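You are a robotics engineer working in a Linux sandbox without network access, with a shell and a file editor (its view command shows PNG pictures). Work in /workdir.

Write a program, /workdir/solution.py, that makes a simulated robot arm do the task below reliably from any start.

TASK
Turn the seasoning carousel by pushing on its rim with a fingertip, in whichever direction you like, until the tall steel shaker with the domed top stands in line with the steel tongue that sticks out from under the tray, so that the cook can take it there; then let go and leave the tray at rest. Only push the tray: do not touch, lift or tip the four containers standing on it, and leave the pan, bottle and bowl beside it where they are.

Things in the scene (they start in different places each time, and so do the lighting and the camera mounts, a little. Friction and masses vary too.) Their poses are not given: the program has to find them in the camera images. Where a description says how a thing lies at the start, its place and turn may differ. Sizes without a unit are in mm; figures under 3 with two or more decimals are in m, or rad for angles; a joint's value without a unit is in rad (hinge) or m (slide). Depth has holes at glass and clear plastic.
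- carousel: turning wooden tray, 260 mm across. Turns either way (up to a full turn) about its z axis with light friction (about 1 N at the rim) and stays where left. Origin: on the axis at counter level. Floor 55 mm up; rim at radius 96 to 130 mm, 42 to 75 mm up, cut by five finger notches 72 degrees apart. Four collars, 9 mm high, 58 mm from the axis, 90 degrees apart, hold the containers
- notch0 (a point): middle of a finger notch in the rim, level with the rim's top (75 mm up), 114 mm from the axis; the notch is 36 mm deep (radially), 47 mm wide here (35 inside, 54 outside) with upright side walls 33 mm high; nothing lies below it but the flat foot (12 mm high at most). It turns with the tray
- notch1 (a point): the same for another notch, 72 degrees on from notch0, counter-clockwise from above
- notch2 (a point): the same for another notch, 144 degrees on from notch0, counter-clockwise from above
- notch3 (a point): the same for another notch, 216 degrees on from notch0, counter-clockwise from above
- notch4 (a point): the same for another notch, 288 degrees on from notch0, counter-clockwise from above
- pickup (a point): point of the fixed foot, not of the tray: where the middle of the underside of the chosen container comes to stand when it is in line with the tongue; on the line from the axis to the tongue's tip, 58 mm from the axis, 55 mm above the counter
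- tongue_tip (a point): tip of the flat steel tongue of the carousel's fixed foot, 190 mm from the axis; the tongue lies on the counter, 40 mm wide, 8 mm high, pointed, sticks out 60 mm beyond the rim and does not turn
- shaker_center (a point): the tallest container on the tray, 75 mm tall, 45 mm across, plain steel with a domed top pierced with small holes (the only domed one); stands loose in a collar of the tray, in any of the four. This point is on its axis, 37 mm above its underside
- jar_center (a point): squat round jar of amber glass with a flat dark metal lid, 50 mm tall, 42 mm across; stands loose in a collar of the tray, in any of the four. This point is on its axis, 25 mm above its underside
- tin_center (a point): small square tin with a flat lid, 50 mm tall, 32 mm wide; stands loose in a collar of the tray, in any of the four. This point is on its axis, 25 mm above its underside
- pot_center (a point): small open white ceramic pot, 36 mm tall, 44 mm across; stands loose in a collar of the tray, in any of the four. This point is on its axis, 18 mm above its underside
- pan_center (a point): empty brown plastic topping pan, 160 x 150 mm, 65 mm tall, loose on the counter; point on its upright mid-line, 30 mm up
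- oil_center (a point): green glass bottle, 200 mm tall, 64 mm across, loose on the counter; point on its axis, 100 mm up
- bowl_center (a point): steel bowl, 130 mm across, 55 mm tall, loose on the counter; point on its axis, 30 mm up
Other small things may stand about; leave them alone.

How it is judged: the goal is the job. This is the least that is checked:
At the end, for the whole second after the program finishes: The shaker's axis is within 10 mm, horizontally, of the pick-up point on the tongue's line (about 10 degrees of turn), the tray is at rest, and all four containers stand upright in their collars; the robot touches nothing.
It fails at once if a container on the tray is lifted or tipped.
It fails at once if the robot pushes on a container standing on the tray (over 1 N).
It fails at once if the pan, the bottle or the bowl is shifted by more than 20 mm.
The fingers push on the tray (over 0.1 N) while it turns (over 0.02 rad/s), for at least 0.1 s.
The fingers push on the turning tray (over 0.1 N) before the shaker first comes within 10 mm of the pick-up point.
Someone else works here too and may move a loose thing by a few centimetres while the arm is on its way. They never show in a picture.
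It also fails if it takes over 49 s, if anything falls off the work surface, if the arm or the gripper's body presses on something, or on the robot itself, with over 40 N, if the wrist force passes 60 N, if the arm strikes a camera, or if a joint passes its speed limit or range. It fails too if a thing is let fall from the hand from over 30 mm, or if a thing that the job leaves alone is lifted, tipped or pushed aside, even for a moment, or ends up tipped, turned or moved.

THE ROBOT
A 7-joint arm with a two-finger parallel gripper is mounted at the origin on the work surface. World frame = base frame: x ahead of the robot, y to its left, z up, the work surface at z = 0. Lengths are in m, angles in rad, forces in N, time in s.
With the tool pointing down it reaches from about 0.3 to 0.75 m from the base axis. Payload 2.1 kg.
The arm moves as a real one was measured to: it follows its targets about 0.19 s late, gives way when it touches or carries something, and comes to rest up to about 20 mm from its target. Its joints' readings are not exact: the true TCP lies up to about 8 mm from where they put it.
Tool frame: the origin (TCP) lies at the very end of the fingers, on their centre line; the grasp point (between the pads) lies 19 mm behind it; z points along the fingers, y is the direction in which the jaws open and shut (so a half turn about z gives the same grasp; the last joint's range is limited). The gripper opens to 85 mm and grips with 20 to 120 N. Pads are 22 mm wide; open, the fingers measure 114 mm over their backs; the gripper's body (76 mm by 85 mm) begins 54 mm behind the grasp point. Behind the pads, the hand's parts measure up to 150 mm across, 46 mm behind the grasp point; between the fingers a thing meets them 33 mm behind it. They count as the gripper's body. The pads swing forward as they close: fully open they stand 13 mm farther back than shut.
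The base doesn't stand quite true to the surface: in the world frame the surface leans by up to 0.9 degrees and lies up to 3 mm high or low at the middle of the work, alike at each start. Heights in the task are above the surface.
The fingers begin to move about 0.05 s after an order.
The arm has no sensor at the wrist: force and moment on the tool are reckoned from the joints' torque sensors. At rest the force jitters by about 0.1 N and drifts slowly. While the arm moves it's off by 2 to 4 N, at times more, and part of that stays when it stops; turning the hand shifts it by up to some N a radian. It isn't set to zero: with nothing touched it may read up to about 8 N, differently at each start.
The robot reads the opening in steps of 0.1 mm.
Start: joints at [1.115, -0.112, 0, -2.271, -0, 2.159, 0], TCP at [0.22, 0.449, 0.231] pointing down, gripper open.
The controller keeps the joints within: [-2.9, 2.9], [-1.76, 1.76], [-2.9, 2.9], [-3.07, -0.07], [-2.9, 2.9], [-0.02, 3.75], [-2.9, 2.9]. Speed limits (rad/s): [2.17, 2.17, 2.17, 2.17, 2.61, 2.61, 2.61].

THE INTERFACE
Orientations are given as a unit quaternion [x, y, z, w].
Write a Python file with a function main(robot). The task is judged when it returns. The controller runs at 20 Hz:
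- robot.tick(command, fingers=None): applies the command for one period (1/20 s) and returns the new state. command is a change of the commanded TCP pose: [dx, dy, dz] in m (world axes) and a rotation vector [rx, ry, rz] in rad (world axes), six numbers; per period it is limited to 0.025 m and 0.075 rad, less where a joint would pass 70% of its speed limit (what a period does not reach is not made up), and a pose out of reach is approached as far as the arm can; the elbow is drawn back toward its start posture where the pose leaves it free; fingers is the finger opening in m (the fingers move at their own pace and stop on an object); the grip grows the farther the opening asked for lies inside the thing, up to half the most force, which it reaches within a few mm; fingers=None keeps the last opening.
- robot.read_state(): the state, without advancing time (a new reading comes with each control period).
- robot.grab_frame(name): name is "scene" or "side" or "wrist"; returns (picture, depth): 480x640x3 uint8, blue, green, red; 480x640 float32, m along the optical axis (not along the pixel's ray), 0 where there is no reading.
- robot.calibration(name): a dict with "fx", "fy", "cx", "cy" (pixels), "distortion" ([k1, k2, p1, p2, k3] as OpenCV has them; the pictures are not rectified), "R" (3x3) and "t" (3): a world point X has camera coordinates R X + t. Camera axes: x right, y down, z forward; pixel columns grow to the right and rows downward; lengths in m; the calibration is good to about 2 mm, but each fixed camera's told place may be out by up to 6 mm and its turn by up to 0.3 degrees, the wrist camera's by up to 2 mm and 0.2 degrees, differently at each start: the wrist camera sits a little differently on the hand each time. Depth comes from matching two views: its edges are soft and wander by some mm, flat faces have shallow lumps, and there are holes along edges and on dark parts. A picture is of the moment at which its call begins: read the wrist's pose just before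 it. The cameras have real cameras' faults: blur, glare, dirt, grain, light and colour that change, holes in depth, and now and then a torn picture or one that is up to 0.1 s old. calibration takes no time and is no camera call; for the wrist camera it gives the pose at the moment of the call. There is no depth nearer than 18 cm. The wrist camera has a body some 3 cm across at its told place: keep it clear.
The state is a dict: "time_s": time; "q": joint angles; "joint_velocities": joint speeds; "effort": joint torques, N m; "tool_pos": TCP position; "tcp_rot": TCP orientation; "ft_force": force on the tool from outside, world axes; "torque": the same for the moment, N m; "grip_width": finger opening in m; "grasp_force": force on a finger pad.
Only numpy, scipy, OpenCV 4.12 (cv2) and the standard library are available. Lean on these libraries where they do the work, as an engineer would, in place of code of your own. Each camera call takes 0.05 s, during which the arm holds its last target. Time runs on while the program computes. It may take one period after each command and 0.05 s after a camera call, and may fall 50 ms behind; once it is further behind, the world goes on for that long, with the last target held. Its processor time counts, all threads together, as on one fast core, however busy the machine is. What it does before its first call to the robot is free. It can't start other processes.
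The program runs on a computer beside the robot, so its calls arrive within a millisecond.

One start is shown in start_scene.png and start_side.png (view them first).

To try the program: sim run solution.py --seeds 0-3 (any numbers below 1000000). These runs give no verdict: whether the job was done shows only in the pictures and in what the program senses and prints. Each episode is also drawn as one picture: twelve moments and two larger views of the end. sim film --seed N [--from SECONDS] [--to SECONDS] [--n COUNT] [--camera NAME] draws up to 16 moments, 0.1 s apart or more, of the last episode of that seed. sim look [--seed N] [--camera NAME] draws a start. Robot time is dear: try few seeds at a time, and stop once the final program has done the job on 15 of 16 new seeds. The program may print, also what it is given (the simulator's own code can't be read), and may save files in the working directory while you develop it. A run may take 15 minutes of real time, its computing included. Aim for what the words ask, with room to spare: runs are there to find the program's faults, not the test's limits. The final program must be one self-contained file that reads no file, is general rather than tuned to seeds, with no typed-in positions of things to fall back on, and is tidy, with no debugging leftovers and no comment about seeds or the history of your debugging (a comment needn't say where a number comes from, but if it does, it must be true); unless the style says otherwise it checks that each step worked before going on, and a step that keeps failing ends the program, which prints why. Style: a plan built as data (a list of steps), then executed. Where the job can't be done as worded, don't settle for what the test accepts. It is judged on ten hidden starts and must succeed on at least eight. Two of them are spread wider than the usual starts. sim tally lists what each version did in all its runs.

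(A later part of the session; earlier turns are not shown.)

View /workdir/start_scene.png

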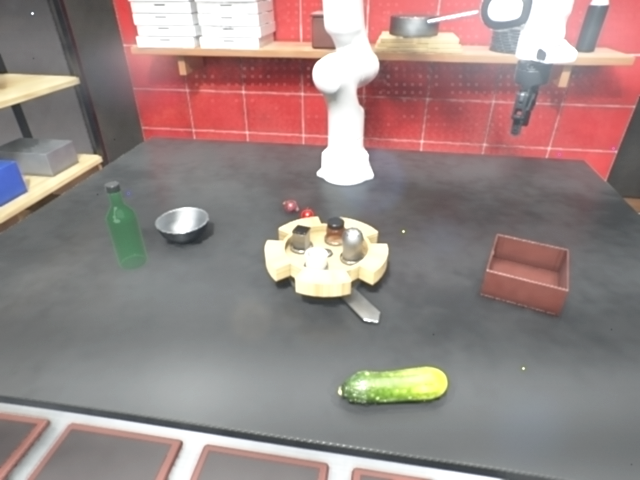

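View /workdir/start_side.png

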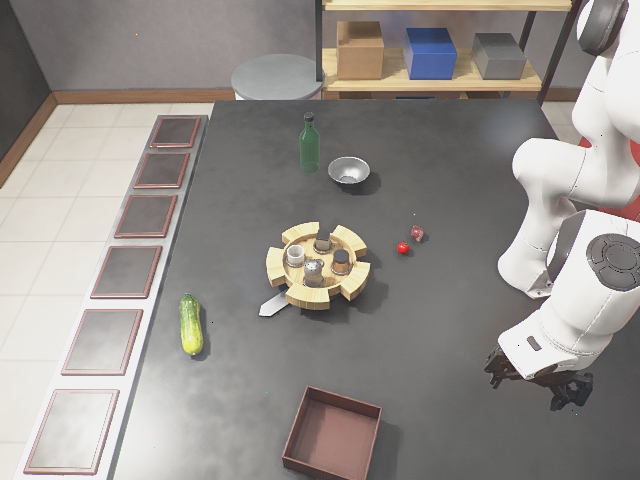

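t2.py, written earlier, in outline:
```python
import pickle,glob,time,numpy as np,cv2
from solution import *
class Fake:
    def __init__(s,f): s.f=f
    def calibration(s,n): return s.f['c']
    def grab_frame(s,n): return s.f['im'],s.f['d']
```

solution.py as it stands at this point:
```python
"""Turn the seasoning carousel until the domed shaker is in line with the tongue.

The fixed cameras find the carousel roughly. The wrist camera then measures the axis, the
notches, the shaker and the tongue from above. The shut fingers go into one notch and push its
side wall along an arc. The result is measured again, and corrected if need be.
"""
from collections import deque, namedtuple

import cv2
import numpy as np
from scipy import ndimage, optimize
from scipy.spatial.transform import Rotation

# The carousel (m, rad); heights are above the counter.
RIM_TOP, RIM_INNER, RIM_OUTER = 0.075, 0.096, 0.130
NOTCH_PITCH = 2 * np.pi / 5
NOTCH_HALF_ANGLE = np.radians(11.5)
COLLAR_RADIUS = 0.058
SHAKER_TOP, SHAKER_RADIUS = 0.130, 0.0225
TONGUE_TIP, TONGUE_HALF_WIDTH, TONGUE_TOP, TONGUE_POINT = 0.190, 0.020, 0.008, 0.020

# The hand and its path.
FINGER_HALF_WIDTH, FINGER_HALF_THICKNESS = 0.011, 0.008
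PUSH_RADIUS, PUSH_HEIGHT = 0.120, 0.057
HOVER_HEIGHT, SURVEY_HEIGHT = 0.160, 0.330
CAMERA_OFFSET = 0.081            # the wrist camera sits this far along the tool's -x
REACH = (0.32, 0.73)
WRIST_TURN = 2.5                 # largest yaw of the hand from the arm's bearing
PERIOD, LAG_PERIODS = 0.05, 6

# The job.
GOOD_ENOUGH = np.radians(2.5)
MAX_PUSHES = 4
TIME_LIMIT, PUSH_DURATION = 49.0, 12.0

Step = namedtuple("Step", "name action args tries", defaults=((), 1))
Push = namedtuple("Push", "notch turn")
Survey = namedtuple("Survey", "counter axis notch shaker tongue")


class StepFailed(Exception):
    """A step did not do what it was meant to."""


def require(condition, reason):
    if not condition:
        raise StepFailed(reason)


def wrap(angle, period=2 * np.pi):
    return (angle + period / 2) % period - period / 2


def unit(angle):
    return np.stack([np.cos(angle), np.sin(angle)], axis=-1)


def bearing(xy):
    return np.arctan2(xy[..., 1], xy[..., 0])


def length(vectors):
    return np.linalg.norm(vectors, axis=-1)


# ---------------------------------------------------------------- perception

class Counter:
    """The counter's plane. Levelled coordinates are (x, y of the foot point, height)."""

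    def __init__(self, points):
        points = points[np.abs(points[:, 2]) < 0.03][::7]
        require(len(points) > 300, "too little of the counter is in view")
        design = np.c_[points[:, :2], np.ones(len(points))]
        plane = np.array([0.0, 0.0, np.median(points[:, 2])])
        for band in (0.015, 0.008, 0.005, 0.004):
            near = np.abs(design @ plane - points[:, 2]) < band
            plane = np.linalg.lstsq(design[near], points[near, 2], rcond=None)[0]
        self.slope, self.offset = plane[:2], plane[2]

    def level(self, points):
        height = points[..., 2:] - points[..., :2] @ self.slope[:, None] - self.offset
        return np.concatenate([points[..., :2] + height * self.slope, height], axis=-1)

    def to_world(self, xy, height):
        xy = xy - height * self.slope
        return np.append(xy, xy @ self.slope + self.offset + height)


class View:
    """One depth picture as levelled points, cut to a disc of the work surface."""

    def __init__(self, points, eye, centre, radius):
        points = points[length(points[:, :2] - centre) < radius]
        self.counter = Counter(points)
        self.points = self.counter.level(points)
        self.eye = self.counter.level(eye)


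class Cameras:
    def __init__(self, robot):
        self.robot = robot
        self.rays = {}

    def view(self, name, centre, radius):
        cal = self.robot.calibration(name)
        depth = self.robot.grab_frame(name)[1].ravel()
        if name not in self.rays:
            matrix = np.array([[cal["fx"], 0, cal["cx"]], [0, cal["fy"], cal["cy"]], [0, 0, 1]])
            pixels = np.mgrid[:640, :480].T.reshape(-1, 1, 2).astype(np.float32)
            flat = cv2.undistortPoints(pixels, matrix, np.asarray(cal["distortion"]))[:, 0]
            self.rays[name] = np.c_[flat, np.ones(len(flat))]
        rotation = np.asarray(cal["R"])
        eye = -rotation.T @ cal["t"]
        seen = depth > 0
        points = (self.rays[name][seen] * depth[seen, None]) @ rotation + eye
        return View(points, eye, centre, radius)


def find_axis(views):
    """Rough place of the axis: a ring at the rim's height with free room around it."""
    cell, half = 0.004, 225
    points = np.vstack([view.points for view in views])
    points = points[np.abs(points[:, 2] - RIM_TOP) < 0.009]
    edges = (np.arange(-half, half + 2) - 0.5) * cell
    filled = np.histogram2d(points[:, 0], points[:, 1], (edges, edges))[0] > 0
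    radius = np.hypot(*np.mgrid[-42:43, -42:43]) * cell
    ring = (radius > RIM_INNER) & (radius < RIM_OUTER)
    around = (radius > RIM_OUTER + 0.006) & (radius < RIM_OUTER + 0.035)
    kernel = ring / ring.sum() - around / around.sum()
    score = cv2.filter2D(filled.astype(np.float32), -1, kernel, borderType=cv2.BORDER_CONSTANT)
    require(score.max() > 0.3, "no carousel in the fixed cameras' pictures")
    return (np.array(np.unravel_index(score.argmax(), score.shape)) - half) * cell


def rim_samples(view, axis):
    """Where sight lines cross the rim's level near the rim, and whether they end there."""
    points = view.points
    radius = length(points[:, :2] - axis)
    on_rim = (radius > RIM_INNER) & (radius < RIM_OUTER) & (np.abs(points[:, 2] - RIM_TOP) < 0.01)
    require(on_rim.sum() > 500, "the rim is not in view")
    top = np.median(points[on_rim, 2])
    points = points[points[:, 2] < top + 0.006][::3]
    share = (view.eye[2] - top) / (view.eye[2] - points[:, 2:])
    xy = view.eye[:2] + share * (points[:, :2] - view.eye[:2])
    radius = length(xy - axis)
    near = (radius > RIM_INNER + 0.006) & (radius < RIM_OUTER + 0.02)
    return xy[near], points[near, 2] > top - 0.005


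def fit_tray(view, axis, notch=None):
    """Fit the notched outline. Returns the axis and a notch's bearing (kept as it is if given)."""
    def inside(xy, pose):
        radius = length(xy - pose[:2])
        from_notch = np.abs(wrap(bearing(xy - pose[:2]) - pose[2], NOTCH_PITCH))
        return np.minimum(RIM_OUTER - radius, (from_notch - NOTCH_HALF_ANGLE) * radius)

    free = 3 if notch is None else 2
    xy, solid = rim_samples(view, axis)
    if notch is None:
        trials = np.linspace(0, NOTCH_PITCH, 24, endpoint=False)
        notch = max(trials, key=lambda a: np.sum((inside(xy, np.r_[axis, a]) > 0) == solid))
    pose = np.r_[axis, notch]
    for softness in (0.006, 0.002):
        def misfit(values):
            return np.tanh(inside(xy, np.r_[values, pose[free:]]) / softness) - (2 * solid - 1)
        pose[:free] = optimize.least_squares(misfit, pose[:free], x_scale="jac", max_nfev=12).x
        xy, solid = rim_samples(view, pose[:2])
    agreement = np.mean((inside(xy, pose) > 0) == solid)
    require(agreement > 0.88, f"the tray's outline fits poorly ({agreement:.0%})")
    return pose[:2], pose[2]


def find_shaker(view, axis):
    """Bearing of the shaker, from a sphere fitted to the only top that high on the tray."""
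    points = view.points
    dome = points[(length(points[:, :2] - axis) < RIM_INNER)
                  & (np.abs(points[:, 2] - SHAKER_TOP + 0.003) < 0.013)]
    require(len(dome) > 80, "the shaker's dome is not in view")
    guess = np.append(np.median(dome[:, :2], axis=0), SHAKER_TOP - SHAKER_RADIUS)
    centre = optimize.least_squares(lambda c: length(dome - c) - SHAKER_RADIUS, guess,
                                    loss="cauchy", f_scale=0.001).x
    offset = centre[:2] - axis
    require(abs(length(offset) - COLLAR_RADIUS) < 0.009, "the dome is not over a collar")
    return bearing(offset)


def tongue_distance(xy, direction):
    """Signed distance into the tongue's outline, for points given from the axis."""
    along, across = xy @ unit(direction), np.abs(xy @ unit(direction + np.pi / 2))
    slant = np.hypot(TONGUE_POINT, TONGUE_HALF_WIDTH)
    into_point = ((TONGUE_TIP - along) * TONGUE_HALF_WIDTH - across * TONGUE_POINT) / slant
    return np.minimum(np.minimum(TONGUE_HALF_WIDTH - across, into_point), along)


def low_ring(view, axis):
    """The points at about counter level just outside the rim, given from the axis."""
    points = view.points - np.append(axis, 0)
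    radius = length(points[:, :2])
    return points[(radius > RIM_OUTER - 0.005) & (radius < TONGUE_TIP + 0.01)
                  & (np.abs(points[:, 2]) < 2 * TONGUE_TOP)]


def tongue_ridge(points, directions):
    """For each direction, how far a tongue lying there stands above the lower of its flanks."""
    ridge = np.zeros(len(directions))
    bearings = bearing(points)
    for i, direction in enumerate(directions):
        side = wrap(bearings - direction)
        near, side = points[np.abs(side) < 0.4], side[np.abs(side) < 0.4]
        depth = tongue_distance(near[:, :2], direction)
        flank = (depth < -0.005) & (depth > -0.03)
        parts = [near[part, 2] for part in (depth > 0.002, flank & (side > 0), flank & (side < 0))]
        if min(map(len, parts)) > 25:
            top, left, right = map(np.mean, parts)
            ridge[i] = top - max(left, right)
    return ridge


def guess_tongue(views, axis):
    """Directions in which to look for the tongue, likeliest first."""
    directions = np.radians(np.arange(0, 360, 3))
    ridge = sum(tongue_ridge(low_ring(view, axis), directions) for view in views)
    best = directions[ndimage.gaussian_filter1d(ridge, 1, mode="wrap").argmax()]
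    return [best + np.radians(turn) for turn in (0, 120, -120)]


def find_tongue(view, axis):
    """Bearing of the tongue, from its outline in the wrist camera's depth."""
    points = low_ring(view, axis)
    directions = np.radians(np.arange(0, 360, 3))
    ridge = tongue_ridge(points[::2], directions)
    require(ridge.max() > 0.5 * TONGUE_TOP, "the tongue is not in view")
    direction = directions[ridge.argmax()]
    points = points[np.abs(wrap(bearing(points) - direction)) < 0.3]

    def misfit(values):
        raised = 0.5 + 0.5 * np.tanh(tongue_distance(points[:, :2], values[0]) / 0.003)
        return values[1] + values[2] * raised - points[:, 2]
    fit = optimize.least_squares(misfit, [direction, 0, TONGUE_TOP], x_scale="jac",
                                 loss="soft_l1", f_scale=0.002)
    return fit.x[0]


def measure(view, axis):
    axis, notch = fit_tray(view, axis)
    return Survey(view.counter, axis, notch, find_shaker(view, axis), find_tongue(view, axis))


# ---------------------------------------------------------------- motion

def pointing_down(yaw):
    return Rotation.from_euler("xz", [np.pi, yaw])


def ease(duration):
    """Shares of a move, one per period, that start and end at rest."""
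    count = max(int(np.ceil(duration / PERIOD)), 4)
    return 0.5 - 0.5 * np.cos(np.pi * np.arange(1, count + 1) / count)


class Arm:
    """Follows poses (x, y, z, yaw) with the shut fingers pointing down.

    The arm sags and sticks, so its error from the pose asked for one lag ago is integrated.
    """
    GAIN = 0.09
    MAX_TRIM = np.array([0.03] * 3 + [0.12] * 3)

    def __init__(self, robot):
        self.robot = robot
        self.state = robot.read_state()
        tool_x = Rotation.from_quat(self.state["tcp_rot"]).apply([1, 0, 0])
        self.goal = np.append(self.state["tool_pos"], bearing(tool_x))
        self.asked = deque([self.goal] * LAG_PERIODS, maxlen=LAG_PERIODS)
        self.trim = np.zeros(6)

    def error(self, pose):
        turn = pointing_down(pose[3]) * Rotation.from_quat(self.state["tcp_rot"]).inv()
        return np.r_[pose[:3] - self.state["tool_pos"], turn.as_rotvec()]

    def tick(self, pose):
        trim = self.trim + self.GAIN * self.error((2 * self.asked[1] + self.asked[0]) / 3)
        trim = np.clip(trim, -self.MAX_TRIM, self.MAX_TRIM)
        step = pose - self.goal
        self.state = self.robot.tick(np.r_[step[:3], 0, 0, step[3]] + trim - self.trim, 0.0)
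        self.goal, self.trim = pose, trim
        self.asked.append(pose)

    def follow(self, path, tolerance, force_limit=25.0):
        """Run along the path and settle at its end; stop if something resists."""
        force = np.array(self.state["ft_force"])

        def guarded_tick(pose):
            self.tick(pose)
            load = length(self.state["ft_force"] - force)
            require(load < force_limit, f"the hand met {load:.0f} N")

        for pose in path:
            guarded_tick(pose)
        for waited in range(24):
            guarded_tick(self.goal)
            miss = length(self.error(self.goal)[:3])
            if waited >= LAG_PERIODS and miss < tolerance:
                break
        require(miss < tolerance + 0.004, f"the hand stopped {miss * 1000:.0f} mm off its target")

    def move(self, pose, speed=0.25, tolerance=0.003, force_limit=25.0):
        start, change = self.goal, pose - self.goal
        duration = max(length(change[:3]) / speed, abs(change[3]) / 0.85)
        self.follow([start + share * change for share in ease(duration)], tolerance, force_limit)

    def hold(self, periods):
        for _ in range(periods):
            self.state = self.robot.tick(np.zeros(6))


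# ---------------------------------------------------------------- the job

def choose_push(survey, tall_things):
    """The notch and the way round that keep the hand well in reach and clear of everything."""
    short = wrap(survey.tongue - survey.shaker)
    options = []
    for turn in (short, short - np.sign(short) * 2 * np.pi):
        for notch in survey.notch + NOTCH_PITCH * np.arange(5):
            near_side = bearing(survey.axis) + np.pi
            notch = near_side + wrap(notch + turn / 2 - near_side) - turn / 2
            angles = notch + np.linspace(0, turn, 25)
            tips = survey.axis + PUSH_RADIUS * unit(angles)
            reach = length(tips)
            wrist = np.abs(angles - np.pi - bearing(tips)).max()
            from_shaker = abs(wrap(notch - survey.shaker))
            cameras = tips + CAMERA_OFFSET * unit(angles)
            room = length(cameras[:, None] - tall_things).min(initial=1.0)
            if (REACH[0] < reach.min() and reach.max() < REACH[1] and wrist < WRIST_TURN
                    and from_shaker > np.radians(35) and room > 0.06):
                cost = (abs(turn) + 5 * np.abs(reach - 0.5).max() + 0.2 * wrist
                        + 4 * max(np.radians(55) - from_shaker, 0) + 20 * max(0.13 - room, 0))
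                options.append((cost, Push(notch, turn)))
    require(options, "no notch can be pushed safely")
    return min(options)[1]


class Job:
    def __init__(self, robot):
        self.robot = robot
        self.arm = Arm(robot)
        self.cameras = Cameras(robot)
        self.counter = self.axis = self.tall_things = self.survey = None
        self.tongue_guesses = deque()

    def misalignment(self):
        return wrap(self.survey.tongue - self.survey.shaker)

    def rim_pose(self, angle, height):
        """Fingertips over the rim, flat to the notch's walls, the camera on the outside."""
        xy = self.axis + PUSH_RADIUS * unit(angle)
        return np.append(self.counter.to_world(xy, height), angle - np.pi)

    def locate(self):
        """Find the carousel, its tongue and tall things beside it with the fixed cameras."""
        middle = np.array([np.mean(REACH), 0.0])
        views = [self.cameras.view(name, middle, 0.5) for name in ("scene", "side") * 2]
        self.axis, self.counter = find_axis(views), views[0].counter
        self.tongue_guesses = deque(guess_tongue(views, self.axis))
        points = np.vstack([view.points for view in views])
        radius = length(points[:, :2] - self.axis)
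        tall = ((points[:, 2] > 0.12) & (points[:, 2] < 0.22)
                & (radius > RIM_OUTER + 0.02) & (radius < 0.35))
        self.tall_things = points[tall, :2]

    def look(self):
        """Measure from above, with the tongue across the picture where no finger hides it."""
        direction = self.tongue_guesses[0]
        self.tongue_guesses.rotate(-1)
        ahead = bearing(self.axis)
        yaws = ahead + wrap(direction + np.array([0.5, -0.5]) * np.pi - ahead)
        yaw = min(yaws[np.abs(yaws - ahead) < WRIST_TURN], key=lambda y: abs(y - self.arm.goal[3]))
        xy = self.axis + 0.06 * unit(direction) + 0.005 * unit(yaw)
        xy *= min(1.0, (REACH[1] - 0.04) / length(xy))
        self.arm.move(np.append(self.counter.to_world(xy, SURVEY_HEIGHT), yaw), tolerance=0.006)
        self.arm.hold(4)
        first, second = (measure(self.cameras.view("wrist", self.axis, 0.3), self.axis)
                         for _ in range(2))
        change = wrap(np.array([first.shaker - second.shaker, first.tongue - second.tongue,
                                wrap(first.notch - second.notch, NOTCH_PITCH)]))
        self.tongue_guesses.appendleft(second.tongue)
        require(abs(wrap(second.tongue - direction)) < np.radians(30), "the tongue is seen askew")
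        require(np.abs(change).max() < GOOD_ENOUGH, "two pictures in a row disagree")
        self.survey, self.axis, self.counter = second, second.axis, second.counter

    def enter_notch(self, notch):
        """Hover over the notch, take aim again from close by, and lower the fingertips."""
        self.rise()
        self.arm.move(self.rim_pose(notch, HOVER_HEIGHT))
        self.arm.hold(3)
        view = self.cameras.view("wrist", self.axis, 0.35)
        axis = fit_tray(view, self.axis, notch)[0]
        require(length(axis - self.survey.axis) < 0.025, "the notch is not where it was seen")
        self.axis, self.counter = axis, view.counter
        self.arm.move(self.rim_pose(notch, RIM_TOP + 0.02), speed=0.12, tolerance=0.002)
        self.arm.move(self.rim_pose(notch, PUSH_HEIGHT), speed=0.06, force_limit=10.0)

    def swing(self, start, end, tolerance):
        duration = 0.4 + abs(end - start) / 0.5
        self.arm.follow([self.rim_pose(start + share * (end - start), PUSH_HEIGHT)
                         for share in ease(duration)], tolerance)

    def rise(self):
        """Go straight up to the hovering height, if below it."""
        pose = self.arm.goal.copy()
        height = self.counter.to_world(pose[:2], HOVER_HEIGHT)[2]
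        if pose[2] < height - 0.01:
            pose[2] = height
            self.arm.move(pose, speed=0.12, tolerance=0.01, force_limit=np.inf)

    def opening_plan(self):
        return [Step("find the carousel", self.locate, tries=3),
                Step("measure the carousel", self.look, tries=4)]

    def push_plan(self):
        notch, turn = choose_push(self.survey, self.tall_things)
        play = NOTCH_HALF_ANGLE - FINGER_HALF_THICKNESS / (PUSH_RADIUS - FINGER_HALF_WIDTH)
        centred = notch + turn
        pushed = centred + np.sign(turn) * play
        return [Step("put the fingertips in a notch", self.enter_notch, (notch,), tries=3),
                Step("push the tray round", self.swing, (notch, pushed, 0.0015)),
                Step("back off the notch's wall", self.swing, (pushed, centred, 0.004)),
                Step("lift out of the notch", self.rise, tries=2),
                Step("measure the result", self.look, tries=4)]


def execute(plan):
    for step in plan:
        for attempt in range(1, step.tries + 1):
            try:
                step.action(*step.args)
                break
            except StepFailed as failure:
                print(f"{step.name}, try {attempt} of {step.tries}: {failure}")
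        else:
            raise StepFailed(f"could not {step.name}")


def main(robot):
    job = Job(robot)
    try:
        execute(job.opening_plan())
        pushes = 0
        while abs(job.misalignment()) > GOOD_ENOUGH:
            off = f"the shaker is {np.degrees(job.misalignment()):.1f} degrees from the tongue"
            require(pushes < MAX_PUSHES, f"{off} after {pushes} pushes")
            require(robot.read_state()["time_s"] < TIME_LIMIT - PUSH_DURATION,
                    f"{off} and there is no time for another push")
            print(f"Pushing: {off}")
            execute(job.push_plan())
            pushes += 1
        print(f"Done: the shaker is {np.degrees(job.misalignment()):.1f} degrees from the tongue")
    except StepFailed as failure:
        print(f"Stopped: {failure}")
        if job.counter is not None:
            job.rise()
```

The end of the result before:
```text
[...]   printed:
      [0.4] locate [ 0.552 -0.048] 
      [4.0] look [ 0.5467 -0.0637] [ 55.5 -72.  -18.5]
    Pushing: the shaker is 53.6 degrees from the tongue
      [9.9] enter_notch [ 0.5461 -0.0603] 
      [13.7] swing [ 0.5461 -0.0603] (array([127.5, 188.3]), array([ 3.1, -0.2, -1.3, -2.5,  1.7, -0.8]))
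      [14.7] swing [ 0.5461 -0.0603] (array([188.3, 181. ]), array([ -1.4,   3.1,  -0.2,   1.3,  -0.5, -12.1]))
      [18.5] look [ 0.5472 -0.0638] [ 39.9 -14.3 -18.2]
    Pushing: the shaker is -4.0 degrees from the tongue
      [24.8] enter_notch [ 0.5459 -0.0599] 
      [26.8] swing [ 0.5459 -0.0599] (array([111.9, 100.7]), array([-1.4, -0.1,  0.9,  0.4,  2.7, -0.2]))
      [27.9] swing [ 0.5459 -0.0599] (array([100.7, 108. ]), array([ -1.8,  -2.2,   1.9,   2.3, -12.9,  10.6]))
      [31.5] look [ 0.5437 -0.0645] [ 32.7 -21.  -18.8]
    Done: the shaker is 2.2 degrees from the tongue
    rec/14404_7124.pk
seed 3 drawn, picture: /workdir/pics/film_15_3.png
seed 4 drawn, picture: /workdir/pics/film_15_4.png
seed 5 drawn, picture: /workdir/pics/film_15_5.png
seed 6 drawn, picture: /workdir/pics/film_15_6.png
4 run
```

```bash
cd /workdir; sim film --seed 3 --from 0 --to 0.4 --n 2 --camera wrist;  sim film --seed 3 --from 11 --to 17 --n 4 --camera wrist; python3 - <<'E'
import pickle,numpy as np
from solution import *
runs=[('14389_7120',[((.5256,.0115),11.2,18.6,1,19.2)]),
('14398_7122',[((.5673,-.0757),9.9,14.2,1,0),((.5686,-.0753),23.1,26.1,-1,67.5)]),
('14387_7119',[((.5076,.1595),10.7,18.2,1,23.4)]),
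('14404_7124',[((.5461,-.0603),9.9,14.7,1,39.9),((.5459,-.0599),24.8,27.9,-1,32.7)])]
for f,ps in runs:
    L=pickle.load(open(f'rec/{f}.pk','rb'))['log']
    for ax,t0,t1,sg,n in ps:
        P=np.array([s['tool_pos'] for s,c in L if t0<s['time_s']<t1]); a=np.degrees(bearing(P[:,:2]-ax))%360; r=length(P[:,:2]-ax)*1000
        i=(sg*a).argmax(); print(f,sg,'extreme',a[i].round(1),'play',(sg*wrap(a[i]-n,72)).round(1),'r',r[i].round(1),r.min().round(1),r.max().round(1),'z',(P[:,2].min()*1000).round(1),(P[:,2].max()*1000).round(1),(P[i,2]*1000).round(1))
E
ls -t pics | head -3
```

```text
picture: /workdir/pics/part_0_3.png
picture: /workdir/pics/part_1_3.png
14389_7120 1 extreme 242.0 play 6.8 r 118.0 115.0 125.3 z 51.2 66.4 62.0
14398_7122 1 extreme 221.0 play 5.0 r 118.2 114.3 122.1 z 53.9 57.9 57.7
14398_7122 -1 extreme 205.7 play 5.8 r 117.6 115.7 119.7 z 52.0 61.2 56.8
14387_7119 1 extreme 245.6 play 6.2 r 118.2 114.9 125.8 z 47.7 60.7 56.9
14404_7124 1 extreme 187.8 play 3.9 r 121.7 115.1 122.3 z 55.5 63.3 62.9
14404_7124 -1 extreme 99.1 play 5.6 r 121.2 120.5 122.5 z 52.2 60.6 56.2
part_1_3.png
part_0_3.png
film_15_6.png
```

View /workdir/pics/part_0_3.png

View /workdir/pics/part_1_3.png

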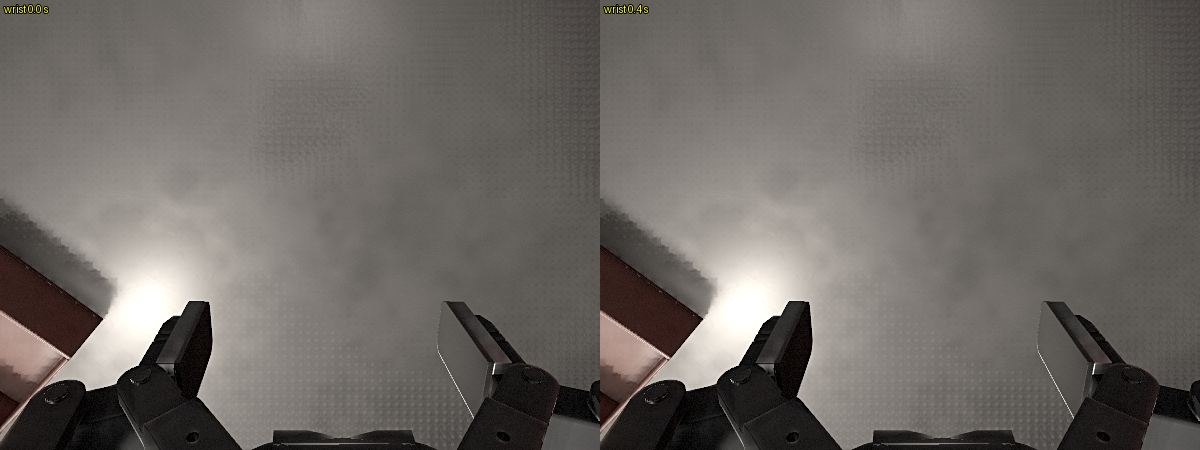

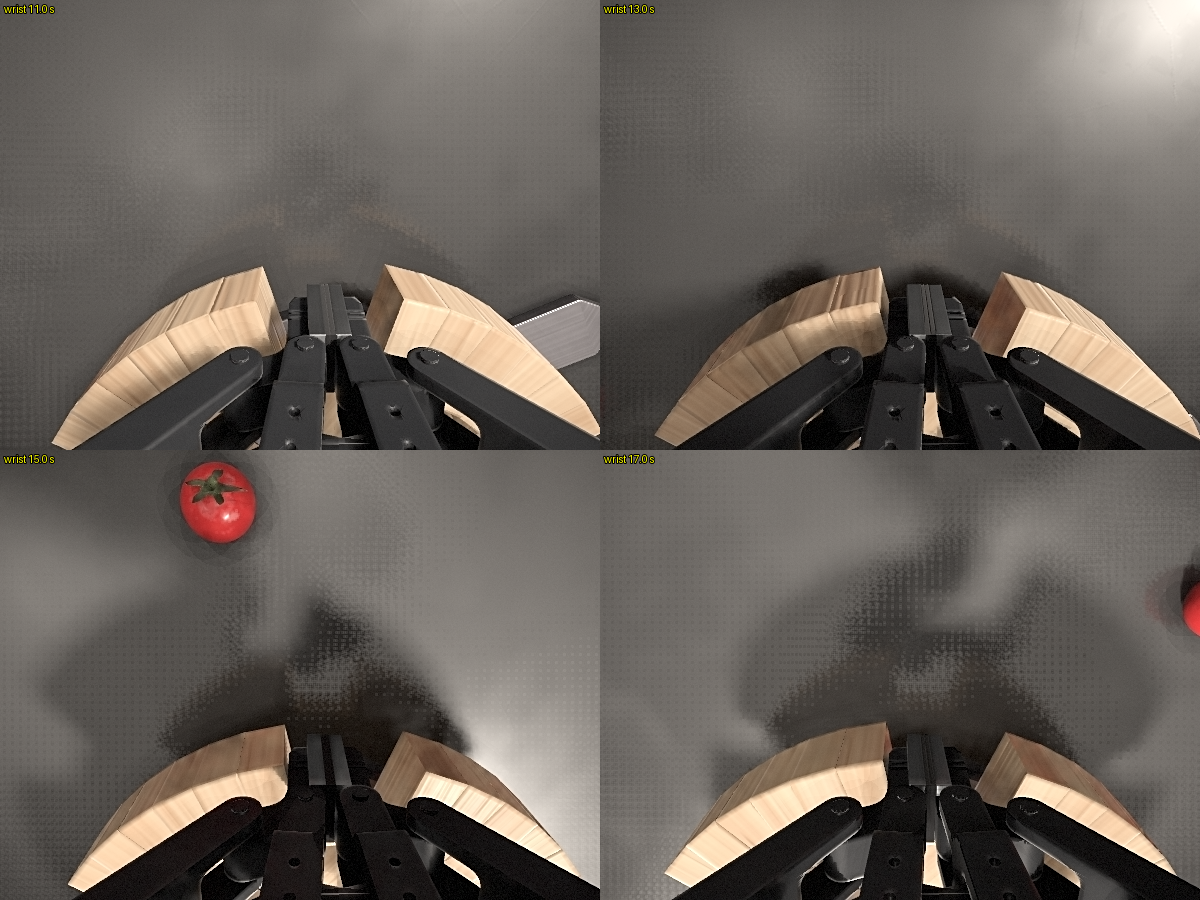

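```bash
cd /workdir; python3 - <<'E'
import pickle,numpy as np,glob
np.set_printoptions(precision=2,suppress=True,linewidth=200)
for f in sorted(glob.glob('rec/*')):
    L=pickle.load(open(f,'rb'))['log']
    g=np.array([s['grasp_force'] for s,c in L]); w=np.array([s['grip_width'] for s,c in L]);t=np.array([s['time_s'] for s,c in L])
    print(f,g.max(),(g>0).sum(),t[g>0][:10],np.unique(w[40:]))
E
python3 -c "
import cv2
im=cv2.imread('pics/part_0_3.png')[280:450,90:570]; b=cv2.imread('pics/part_1_3.png')[250:420,90:570]
import numpy as np
cv2.imwrite('m.png',cv2.resize((np.clip(np.vstack([im,b])/140.,0,1)**.6*255).astype('uint8'),None,fx=3.5,fy=3.5,interpolation=cv2.INTER_CUBIC))"
```

View /workdir/m.png

```text
rec/14293_4873.pk 1.6592823245446198 111 [ 8.88  8.93  8.98 10.18 10.23 10.28 10.33 10.38 10.43 10.48] [0.]
rec/14310_4875.pk 1.5004975171177648 124 [11.14 11.19 11.24 11.29 11.34 11.39 11.44 11.49 11.54 11.59] [0.]
rec/14387_7119.pk 0.7322584985558933 116 [11.67 11.72 11.77 11.82 11.87 11.92 11.97 12.02 12.07 12.12] [0.]
rec/14389_7120.pk 0.7956752537575085 118 [12.11 12.16 12.21 12.26 12.31 12.36 12.41 12.46 12.51 12.56] [0.]
rec/14398_7122.pk 0.9251243698963663 87 [10.45 10.5  10.55 10.6  10.65 10.7  10.75 10.8  10.85 10.9 ] [0.]
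rec/14404_7124.pk 1.7499514945666306 91 [10.61 10.66 10.71 10.76 10.81 10.86 10.91 10.96 11.01 11.06] [0.]
```

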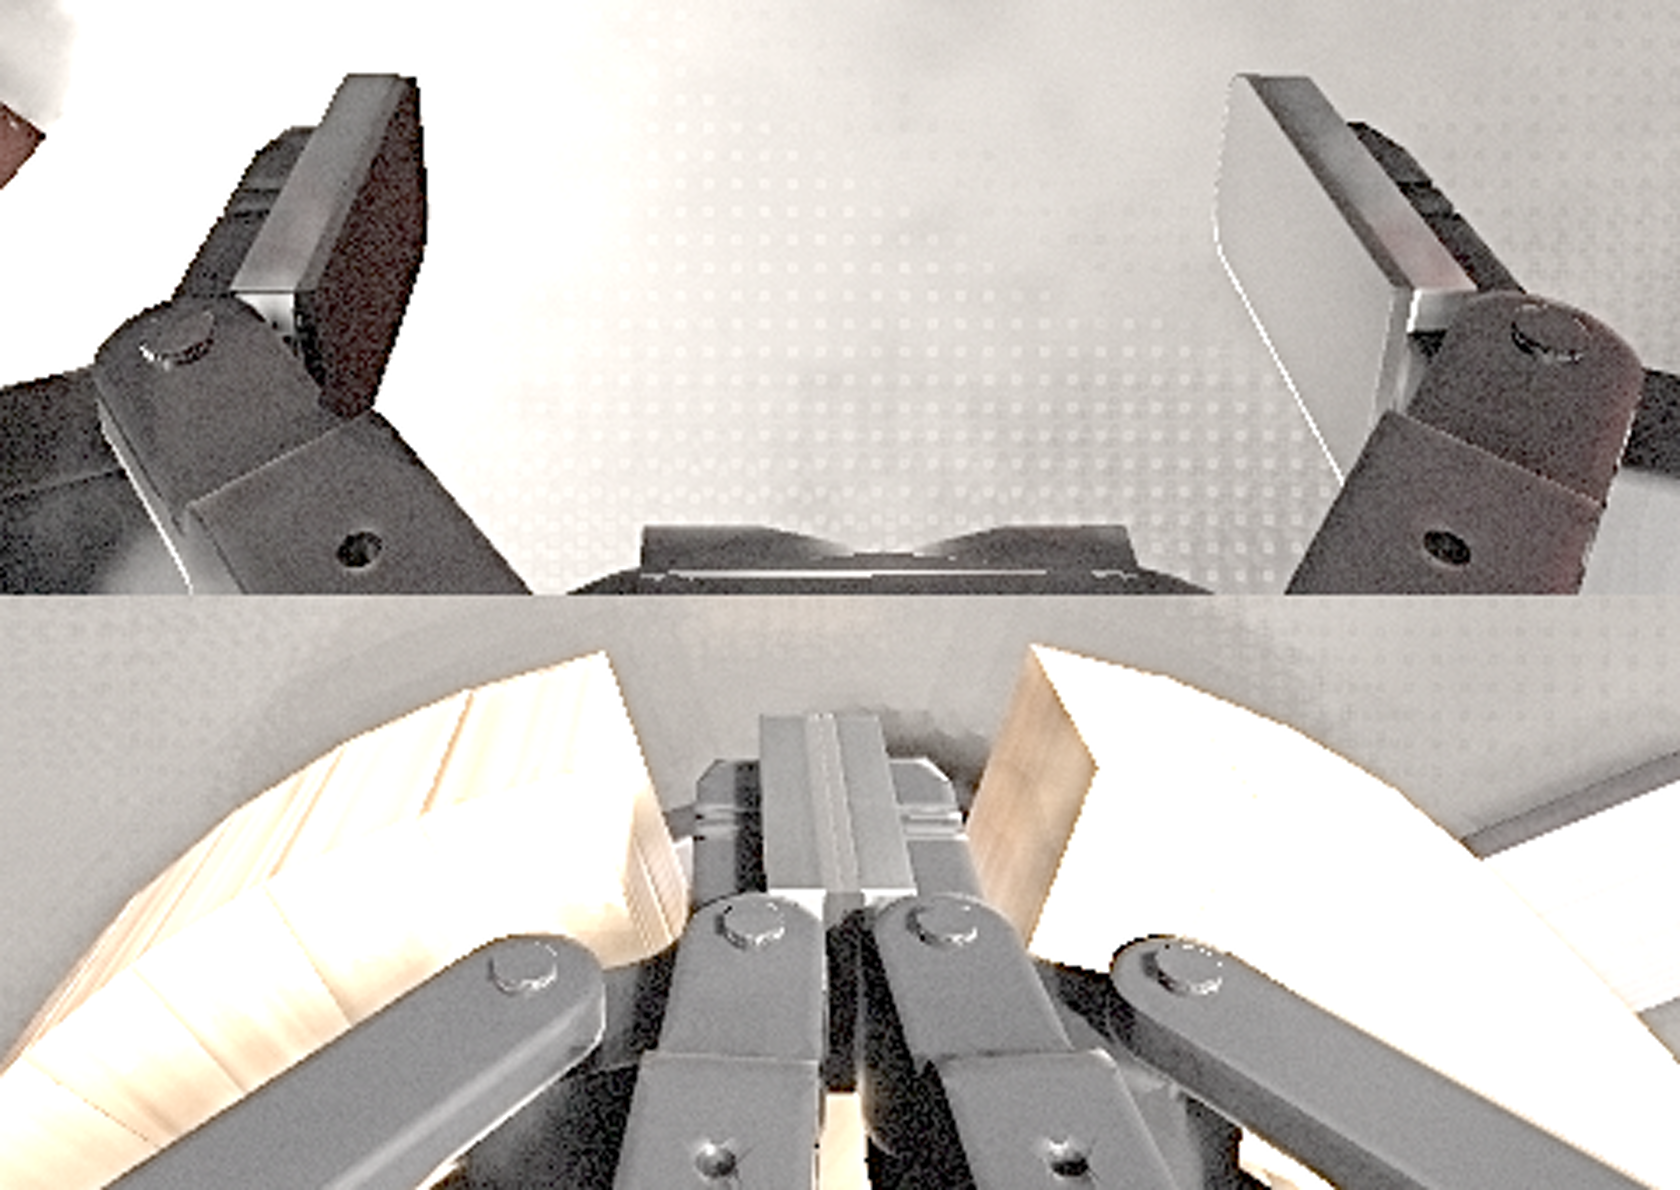

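```bash
cd /workdir; python3 - <<'E'
s=open('solution.py').read()
def rep(a,b):
    global s
    assert s.count(a)==1,a
    s=s.replace(a,b)
rep('''FINGER_HALF_WIDTH, FINGER_HALF_THICKNESS = 0.011, 0.008
PUSH_RADIUS, PUSH_HEIGHT = 0.120, 0.057
''','''FINGER_HALF_THICKNESS = 0.0125   # of the shut fingertips, where they meet the notch's wall
PUSH_RADIUS, PUSH_HEIGHT = 0.120, 0.056
''')
rep('''TIME_LIMIT, PUSH_DURATION = 49.0, 12.0
''','''DEADLINE = 45.0                  # s; leaves time to lift the hand clear
CORRECTION_TIME = 11.0           # s that a small push needs before the deadline
''')
rep('"counter axis notch shaker tongue"','"axis notch shaker tongue"')
rep('''    """Directions in which to look for the tongue, likeliest first."""''','''    """Likeliest direction of the tongue in the fixed cameras' coarse depth."""''')
rep('''    best = directions[ndimage.gaussian_filter1d(ridge, 1, mode="wrap").argmax()]
    return [best + np.radians(turn) for turn in (0, 120, -120)]
''','''    return directions[ndimage.gaussian_filter1d(ridge, 1, mode="wrap").argmax()]
''')
rep('''outline in the wrist camera's depth."""''','''outline in the wrist camera's depth; None if unseen."""''')
rep('''    require(ridge.max() > 0.5 * TONGUE_TOP, "the tongue is not in view")
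''','''    if ridge.max() < 0.5 * TONGUE_TOP:
        return None
''')
rep('''    return fit.x[0]
''','''    return fit.x[0] if abs(fit.x[2] - TONGUE_TOP) < 0.5 * TONGUE_TOP else None
''')
rep('Survey(view.counter, axis,','Survey(axis,')
i=s.index('    def follow(self'); j=s.index('    def hold(self')
s=s[:i]+'''    def follow(self, path, tolerance, force_limit=25.0, deadline=DEADLINE):
        """Run along the path and settle at its end; stop if something resists.

        Returns the number of periods in which a fingertip pressed on something.
        """
        free_force = np.array(self.state["ft_force"])
        touches = 0
        for count, pose in enumerate(path + path[-1:] * self.SETTLE_PERIODS):
            require(self.state["time_s"] < deadline, "time is up")
            self.tick(pose)
            load = length(self.state["ft_force"] - free_force)
            require(load < force_limit, f"the hand met {load:.0f} N")
            touches += self.state["grasp_force"] > 0.1
            miss = length(self.error(pose)[:3])
            if count >= len(path) + LAG_PERIODS and miss < tolerance:
                break
        require(miss < tolerance + 0.004, f"the hand stopped {miss * 1000:.0f} mm off its target")
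        return touches

    def move(self, pose, speed=0.25, tolerance=0.003, **limits):
        start, change = self.goal, pose - self.goal
        duration = max(length(change[:3]) / speed, abs(change[3]) / 0.85)
        self.follow([start + share * change for share in ease(duration)], tolerance, **limits)

'''+s[j:]
rep('''    MAX_TRIM = np.array([0.03] * 3 + [0.12] * 3)
''','''    MAX_TRIM = np.array([0.03] * 3 + [0.12] * 3)
    SETTLE_PERIODS = 26
''')
i=s.index('def choose_push')
s=s[:i]+'''def choose_push(survey, tall_things):
    """The notch and the turn that keep the hand well in reach and clear of everything.

    Going the long way round, or only half the way, are dearer choices for a cramped scene.
    """
    short = wrap(survey.tongue - survey.shaker)
    near_side = bearing(survey.axis) + np.pi
    obstacles = spatial.cKDTree(tall_things)
    options = []
    for turn, surcharge in ((short, 0), (short - np.sign(short) * 2 * np.pi, 0), (short / 2, 6)):
        for notch in survey.notch + NOTCH_PITCH * np.arange(5):
            notch = near_side + wrap(notch + turn / 2 - near_side) - turn / 2
            angles = notch + np.linspace(0, turn, 25)
            tips = survey.axis + PUSH_RADIUS * unit(angles)
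            reach = length(tips)
            wrist = np.abs(angles - np.pi - bearing(tips)).max()
            from_shaker = abs(wrap(notch - survey.shaker))
            # The camera sticks out farthest; the tenth nearest point ignores stray readings.
            room = obstacles.query(tips + CAMERA_OFFSET * unit(angles), k=[10])[0].min()
            if (REACH[0] < reach.min() and reach.max() < REACH[1] and wrist < WRIST_TURN
                    and from_shaker > np.radians(40) and room > 0.08):
                cost = (surcharge + abs(turn) + 5 * np.abs(reach - 0.5).max() + 0.2 * wrist
                        + 4 * max(np.radians(55) - from_shaker, 0) + 20 * max(0.14 - room, 0))
                options.append((cost, Push(notch, turn)))
    require(options, "no notch can be pushed safely")
    return min(options)[1]


class Job:
    """What is known of the scene, the actions on it, and the plans made of those actions."""

    def __init__(self, robot):
        self.robot = robot
        self.arm = Arm(robot)
        self.cameras = Cameras(robot)
        self.counter = self.axis = self.tongue = self.tall_things = self.survey = None
        self.shift = np.zeros(3)

    def misalignment(self):
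        return wrap(self.survey.tongue - self.survey.shaker)

    def pose(self, xy, height, yaw):
        return np.append(self.counter.to_world(xy, height) + self.shift, yaw)

    def rim_pose(self, angle, height):
        """Fingertips over the rim, flat to the notch's walls, the camera on the outside."""
        return self.pose(self.axis + PUSH_RADIUS * unit(angle), height, angle - np.pi)

    def wrist_view(self):
        """A wrist picture, and the shift from places in it to the arm's own coordinates.

        The joints' readings are a little off, so what counts is where things lie from the
        fingertips, as the same picture's counter gives it.
        """
        tip = np.array(self.robot.read_state()["tool_pos"])
        view = self.cameras.view("wrist", self.axis, 0.32)
        seen = view.counter.level(tip)
        return view, tip - self.counter.to_world(seen[:2], seen[2])

    def locate(self):
        """Find the carousel, its tongue and tall things beside it with the fixed cameras."""
        middle = np.array([np.mean(REACH), 0.0])
        views = [self.cameras.view(name, middle, 0.55) for name in ("scene", "side") * 2]
        self.axis, self.counter = find_axis(views), views[0].counter
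        self.tongue = guess_tongue(views, self.axis)
        points = np.vstack([view.points for view in views])
        radius = length(points[:, :2] - self.axis)
        tall = ((points[:, 2] > 0.12) & (points[:, 2] < 0.21)
                & (radius > RIM_OUTER + 0.02) & (radius < 0.35))
        self.tall_things = points[tall, :2]

    def look(self):
        """Measure from above, with the tongue across the picture where no finger hides it."""
        expected, ahead = self.tongue, bearing(self.axis)
        yaws = ahead + wrap(expected + np.array([0.5, -0.5]) * np.pi - ahead)
        yaw = min(yaws[np.abs(yaws - ahead) < WRIST_TURN], key=lambda y: abs(y - self.arm.goal[3]))
        xy = self.axis + 0.06 * unit(expected) + 0.005 * unit(yaw)
        xy *= min(1.0, (REACH[1] - 0.04) / length(xy))
        self.arm.move(self.pose(xy, SURVEY_HEIGHT, yaw), tolerance=0.008)
        self.arm.hold(4)
        first = measure(self.wrist_view()[0], self.axis)
        view, shift = self.wrist_view()
        second = measure(view, self.axis)
        self.axis, self.shift = second.axis, shift
        if second.tongue is None:
            self.tongue += 2 * np.pi / 3
            raise StepFailed("the tongue is not on this side")
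        self.tongue = second.tongue
        require(abs(wrap(self.tongue - expected)) < np.radians(30), "the tongue is seen askew")
        require(first.tongue is not None, "the tongue shows in only one of two pictures")
        changes = [wrap(first.shaker - second.shaker), wrap(first.tongue - second.tongue),
                   wrap(first.notch - second.notch, NOTCH_PITCH)]
        require(np.abs(changes).max() < GOOD_ENOUGH, "the tray moves, or the pictures disagree")
        self.survey = second

    def enter_notch(self, notch):
        """Hover over the notch, take aim again from close by, and lower the fingertips."""
        self.rise()
        self.arm.move(self.rim_pose(notch, HOVER_HEIGHT), tolerance=0.005)
        self.arm.hold(3)
        view, shift = self.wrist_view()
        axis = fit_tray(view, self.axis, notch)[0]
        require(length(axis - self.survey.axis) < 0.025, "the notch is not where it was seen")
        require(self.arm.state["grip_width"] < 0.002, "the fingers are not shut")
        self.axis, self.shift = axis, shift
        self.arm.move(self.rim_pose(notch, RIM_TOP + 0.015), speed=0.08, tolerance=0.002)
        self.arm.move(self.rim_pose(notch, PUSH_HEIGHT), speed=0.05, force_limit=10.0)

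    def swing(self, start, end, tolerance):
        duration = 0.5 + abs(end - start) / 0.5
        return self.arm.follow([self.rim_pose(start + share * (end - start), PUSH_HEIGHT)
                                for share in ease(duration)], tolerance)

    def push(self, start, end):
        require(self.swing(start, end, 0.002) > 0, "the fingertips never met the tray")

    def rise(self):
        """Go straight up to the hovering height, if below it."""
        pose = self.arm.goal.copy()
        height = self.pose(pose[:2], HOVER_HEIGHT, pose[3])[2]
        if pose[2] < height - 0.02:
            pose[2] = height
            self.arm.move(pose, speed=0.1, tolerance=0.01, force_limit=np.inf, deadline=np.inf)

    def opening_plan(self):
        return [Step("find the carousel", self.locate, tries=3),
                Step("measure the carousel", self.look, tries=5)]

    def push_plan(self):
        notch, turn = choose_push(self.survey, self.tall_things)
        play = NOTCH_HALF_ANGLE - FINGER_HALF_THICKNESS / PUSH_RADIUS
        centred = notch + turn
        pushed = centred + np.sign(turn) * play
        return [Step("put the fingertips in a notch", self.enter_notch, (notch,), tries=2),
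                Step("push the tray round", self.push, (notch, pushed)),
                Step("back off the notch's wall", self.swing, (pushed, centred, 0.004))]

    def check_plan(self):
        return [Step("lift out of the notch", self.rise),
                Step("measure the result", self.look, tries=4)]


def execute(plan):
    """Run the steps in order; a step that fails all its tries fails the plan."""
    for step in plan:
        for attempt in range(1, step.tries + 1):
            try:
                step.action(*step.args)
                break
            except StepFailed as failure:
                print(f"{step.name}, try {attempt} of {step.tries}: {failure}")
        else:
            raise StepFailed(f"could not {step.name}")


def main(robot):
    job = Job(robot)
    try:
        execute(job.opening_plan())
        for pushes in range(MAX_PUSHES + 1):
            status = f"the shaker is {np.degrees(job.misalignment()):.1f} degrees from the tongue"
            if abs(job.misalignment()) < GOOD_ENOUGH:
                print(f"Done: {status}")
                return
            require(pushes < MAX_PUSHES, f"{status} after {pushes} pushes")
            require(robot.read_state()["time_s"] < DEADLINE - CORRECTION_TIME,
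                    f"{status} and there is no time for another push")
            plan = job.push_plan()
            print(f"Pushing: {status}")
            try:
                execute(plan)
            except StepFailed as failure:
                print(f"Push broken off: {failure}")
            execute(job.check_plan())
    except StepFailed as failure:
        print(f"Stopped: {failure}")
'''
rep('import ndimage, optimize','import ndimage, optimize, spatial')
rep('MAX_PUSHES = 4','MAX_PUSHES = 3')
open('solution.py','w').write(s)
E
cat > t5.py <<'E'
from t2 import *
np.set_printoptions(precision=4,suppress=True,linewidth=200)
for p in sorted(glob.glob('rec/*')):
    F=pickle.load(open(p,'rb'))['frames']; fx=[f for f in F if f['n']!='wrist']
    vs=[V(f,[.525,0],.55) for f in fx]; a=find_axis(vs)
    P=np.vstack([v.points for v in vs]); r=length(P[:,:2]-a); T=P[(P[:,2]>.12)&(P[:,2]<.21)&(r>.15)&(r<.55)]
    print(p,a,'tall',len(T),np.sort(length(T[:,:2]-a))[[0,10]])
    for f in F:
        if f['n']=='wrist':
            v=V(f,a,.32); z=f['s']['tool_pos'][2]
            if z>.25:
                m=measure(v,a); n=m.notch; ax=m.axis
            else: ax=fit_tray(v,m.axis,n)[0]
            d=np.radians(np.arange(0,360,3)); rd=tongue_ridge(low_ring(v,ax)[::2],d)
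            xy,so=rim_samples(v,ax); ins=np.minimum(RIM_OUTER-length(xy-ax),np.abs(wrap(bearing(xy-ax)-n,NOTCH_PITCH))-NOTCH_HALF_ANGLE)>0
            print('  ',round(z,2),ax,np.degrees(m[1:]).round(1),'ridge',rd.max().round(4),rd[abs(wrap(d-m.tongue))>.4].max().round(4),'agree',np.mean(ins==so).round(3),v.counter.slope)
rng=np.random.default_rng(0); bad=half=lng=0; R=[]
for i in range(1500):
    ax=np.array([rng.uniform(.44,.67),rng.uniform(-.2,.25)]); tg=rng.uniform(-1.5,1.5); s=Survey(ax,rng.uniform(0,7),tg+rng.uniform(-np.pi,np.pi),tg)
    try: n,t=choose_push(s,np.zeros((0,2)))
    except StepFailed: bad+=1; print(s); continue
    w=abs(wrap(s.tongue-s.shaker)); half+=abs(t)<w-.01; lng+=abs(t)>w+.01; R.append(abs(t))
print(bad,half,lng,np.degrees(max(R)))
E
OMP_NUM_THREADS=1 python3 t5.py
```

```text
rec/14293_4873.pk [ 0.552 -0.012] tall 4315 [0.428  0.4321]
   0.33 [ 0.5451 -0.0316] [ 61.5 -81.9  55.8] ridge 0.0073 0.0012 agree 0.989 [-0.017 -0.03 ]
   0.33 [ 0.5448 -0.032 ] [ 61.6 -81.3  55.8] ridge 0.0073 0.0014 agree 0.988 [-0.0168 -0.0301]
   0.16 [ 0.5456 -0.0259] [ 61.6 -81.3  55.8] ridge 0.0073 0.0014 agree 0.982 [-0.0157 -0.0237]
   0.33 [ 0.5451 -0.0316] [54.7 54.7 55.9] ridge 0.0074 0.0018 agree 0.986 [-0.0165 -0.0299]
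   0.33 [ 0.5449 -0.0318] [54.8 54.8 55.8] ridge 0.0073 0.0012 agree 0.987 [-0.0165 -0.0298]
rec/14310_4875.pk [ 0.532 -0.032] tall 4241 [0.3969 0.3989]
   0.33 [ 0.524 -0.048] [  10.7 -116.4  307.2] ridge 0.0077 0.0033 agree 0.991 [-0.0229 -0.0263]
   0.33 [ 0.5238 -0.0479] [  10.6 -116.   307.1] ridge 0.0077 0.0037 agree 0.99 [-0.0228 -0.0263]
   0.16 [ 0.5254 -0.0459] [  10.6 -116.   307.1] ridge 0.0009 0.0009 agree 0.985 [-0.0173 -0.0194]
   0.33 [ 0.5244 -0.0479] [  5.7 -48.  306.9] ridge 0.0078 0.0044 agree 0.989 [-0.022  -0.0267]
   0.33 [ 0.5244 -0.0481] [  5.8 -47.9 306.9] ridge 0.0077 0.0043 agree 0.987 [-0.0222 -0.0267]
   0.16 [ 0.5261 -0.0436] [  5.8 -47.9 306.9] ridge 0.0078 0.0023 agree 0.984 [-0.0233 -0.0182]
   0.33 [ 0.5242 -0.0481] [ -2.1 -55.3 307. ] ridge 0.0079 0.0038 agree 0.989 [-0.0223 -0.0265]
   0.33 [ 0.5243 -0.0481] [ -2.  -55.3 307. ] ridge 0.0075 0.0038 agree 0.988 [-0.0222 -0.0267]
rec/14387_7119.pk [0.508 0.168] tall 3918 [0.3307 0.3387]
   0.33 [0.5095 0.1527] [  15.7 -128.7   21.9] ridge 0.0077 0.0055 agree 0.988 [-0.0121 -0.0308]
   0.33 [0.5097 0.1525] [  15.7 -128.8   21.9] ridge 0.0074 0.0051 agree 0.987 [-0.012  -0.0305]
   0.15 [0.5075 0.1595] [  15.7 -128.8   21.9] ridge 0.0074 0.0007 agree 0.987 [-0.0076 -0.0178]
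   0.32 [0.51   0.1524] [23.4 23.4 21.9] ridge 0.0075 0.0072 agree 0.986 [-0.0121 -0.0306]
   0.32 [0.5101 0.1526] [23.4 23.7 21.9] ridge 0.0075 0.0071 agree 0.987 [-0.0119 -0.0307]
rec/14389_7120.pk [0.528 0.02 ] tall 4092 [0.42   0.4222]
   0.32 [0.5276 0.0082] [  12.  -132.2   18.8] ridge 0.0076 0.0042 agree 0.989 [-0.0159 -0.0284]
   0.32 [0.5277 0.0083] [  12.  -132.2   18.7] ridge 0.0077 0.0039 agree 0.989 [-0.0159 -0.0287]
   0.16 [0.5257 0.0115] [  12.  -132.2   18.7] ridge 0.0076 0.0011 agree 0.986 [-0.0146 -0.0267]
   0.33 [0.5278 0.0079] [19.4 19.3 19.2] ridge 0.007 0.004 agree 0.985 [-0.016  -0.0288]
   0.33 [0.5279 0.0082] [19.2 19.1 19. ] ridge 0.0073 0.0039 agree 0.986 [-0.016  -0.0286]
rec/14398_7122.pk [ 0.572 -0.068] tall 3241 [0.3063 0.308 ]
   0.33 [ 0.5677 -0.0797] [  11.2 -116.3  303.1] ridge 0.0077 0.0023 agree 0.986 [-0.0211 -0.0276]
   0.33 [ 0.5678 -0.0797] [  11.2 -115.9  303.1] ridge 0.0078 0.003 agree 0.988 [-0.0213 -0.0277]
   0.16 [ 0.5672 -0.0758] [  11.2 -115.9  303.1] ridge 0.0029 0.0029 agree 0.981 [-0.0179 -0.0227]
   0.33 [ 0.5679 -0.0803] [ -0.1 -54.  303.4] ridge 0.0076 0.0052 agree 0.987 [-0.0208 -0.028 ]
   0.33 [ 0.568  -0.0801] [ -0.1 -54.1 303. ] ridge 0.0077 0.0036 agree 0.988 [-0.0209 -0.028 ]
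   0.16 [ 0.5687 -0.0754] [ -0.1 -54.1 303. ] ridge 0.0075 0.0007 agree 0.984 [-0.0213 -0.0205]
   0.33 [ 0.5679 -0.0801] [ 67.5 -58.6 303.2] ridge 0.0078 0.0046 agree 0.987 [-0.021  -0.0281]
   0.33 [ 0.568  -0.0799] [ 67.5 -59.  303.1] ridge 0.0078 0.0041 agree 0.988 [-0.0211 -0.028 ]
rec/14404_7124.pk [ 0.552 -0.048] tall 4070 [0.3699 0.3747]
   0.33 [ 0.5472 -0.0635] [ 55.5 -72.5 341.5] ridge 0.0071 0.0046 agree 0.984 [-0.0196 -0.0283]
   0.33 [ 0.5467 -0.0638] [ 55.5 -72.  341.5] ridge 0.0075 0.0048 agree 0.986 [-0.0196 -0.0282]
   0.16 [ 0.5461 -0.0602] [ 55.5 -72.  341.5] ridge 0.0022 0.0022 agree 0.984 [-0.0165 -0.0245]
   0.33 [ 0.5476 -0.0638] [ 39.9 -14.3 341.5] ridge 0.0077 0.0036 agree 0.987 [-0.0195 -0.0284]
   0.33 [ 0.5473 -0.0638] [ 39.9 -14.3 341.8] ridge 0.0077 0.0029 agree 0.984 [-0.0195 -0.0285]
   0.16 [ 0.5458 -0.0599] [ 39.9 -14.3 341.8] ridge 0.0007 0.0007 agree 0.984 [-0.0163 -0.0252]
   0.33 [ 0.5438 -0.0646] [ 32.7 -20.8 341.2] ridge 0.0076 0.0032 agree 0.986 [-0.0209 -0.0294]
   0.33 [ 0.5438 -0.0644] [ 32.7 -21.1 341.1] ridge 0.0078 0.0027 agree 0.984 [-0.0208 -0.0294]
Survey(axis=array([0.5845, 0.2029]), notch=1.0487088211282347, shaker=-3.365693053175005, tongue=-0.9900346455917617)
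Survey(axis=array([ 0.5272, -0.0487]), notch=4.235184161451815, shaker=3.646972360879059, tongue=1.3233003825155976)
Survey(axis=array([0.6685, 0.1738]), notch=6.512671283726797, shaker=3.8840850085185714, tongue=1.3983373103526962)
Survey(axis=array([ 0.5776, -0.0743]), notch=0.5202290016209176, shaker=3.624816299276492, tongue=0.9808248868883314)
Survey(axis=array([ 0.659 , -0.0522]), notch=2.0830930787639628, shaker=-3.585058192615405, tongue=-1.260696236849559)
Survey(axis=array([ 0.6653, -0.0078]), notch=0.628853515666831, shaker=3.76409616547766, tongue=0.9551394914790712)
Survey(axis=array([ 0.578 , -0.0323]), notch=3.047283654229176, shaker=3.6655342997956275, tongue=1.4075198702907912)
7 7 39 214.8262229463461
```

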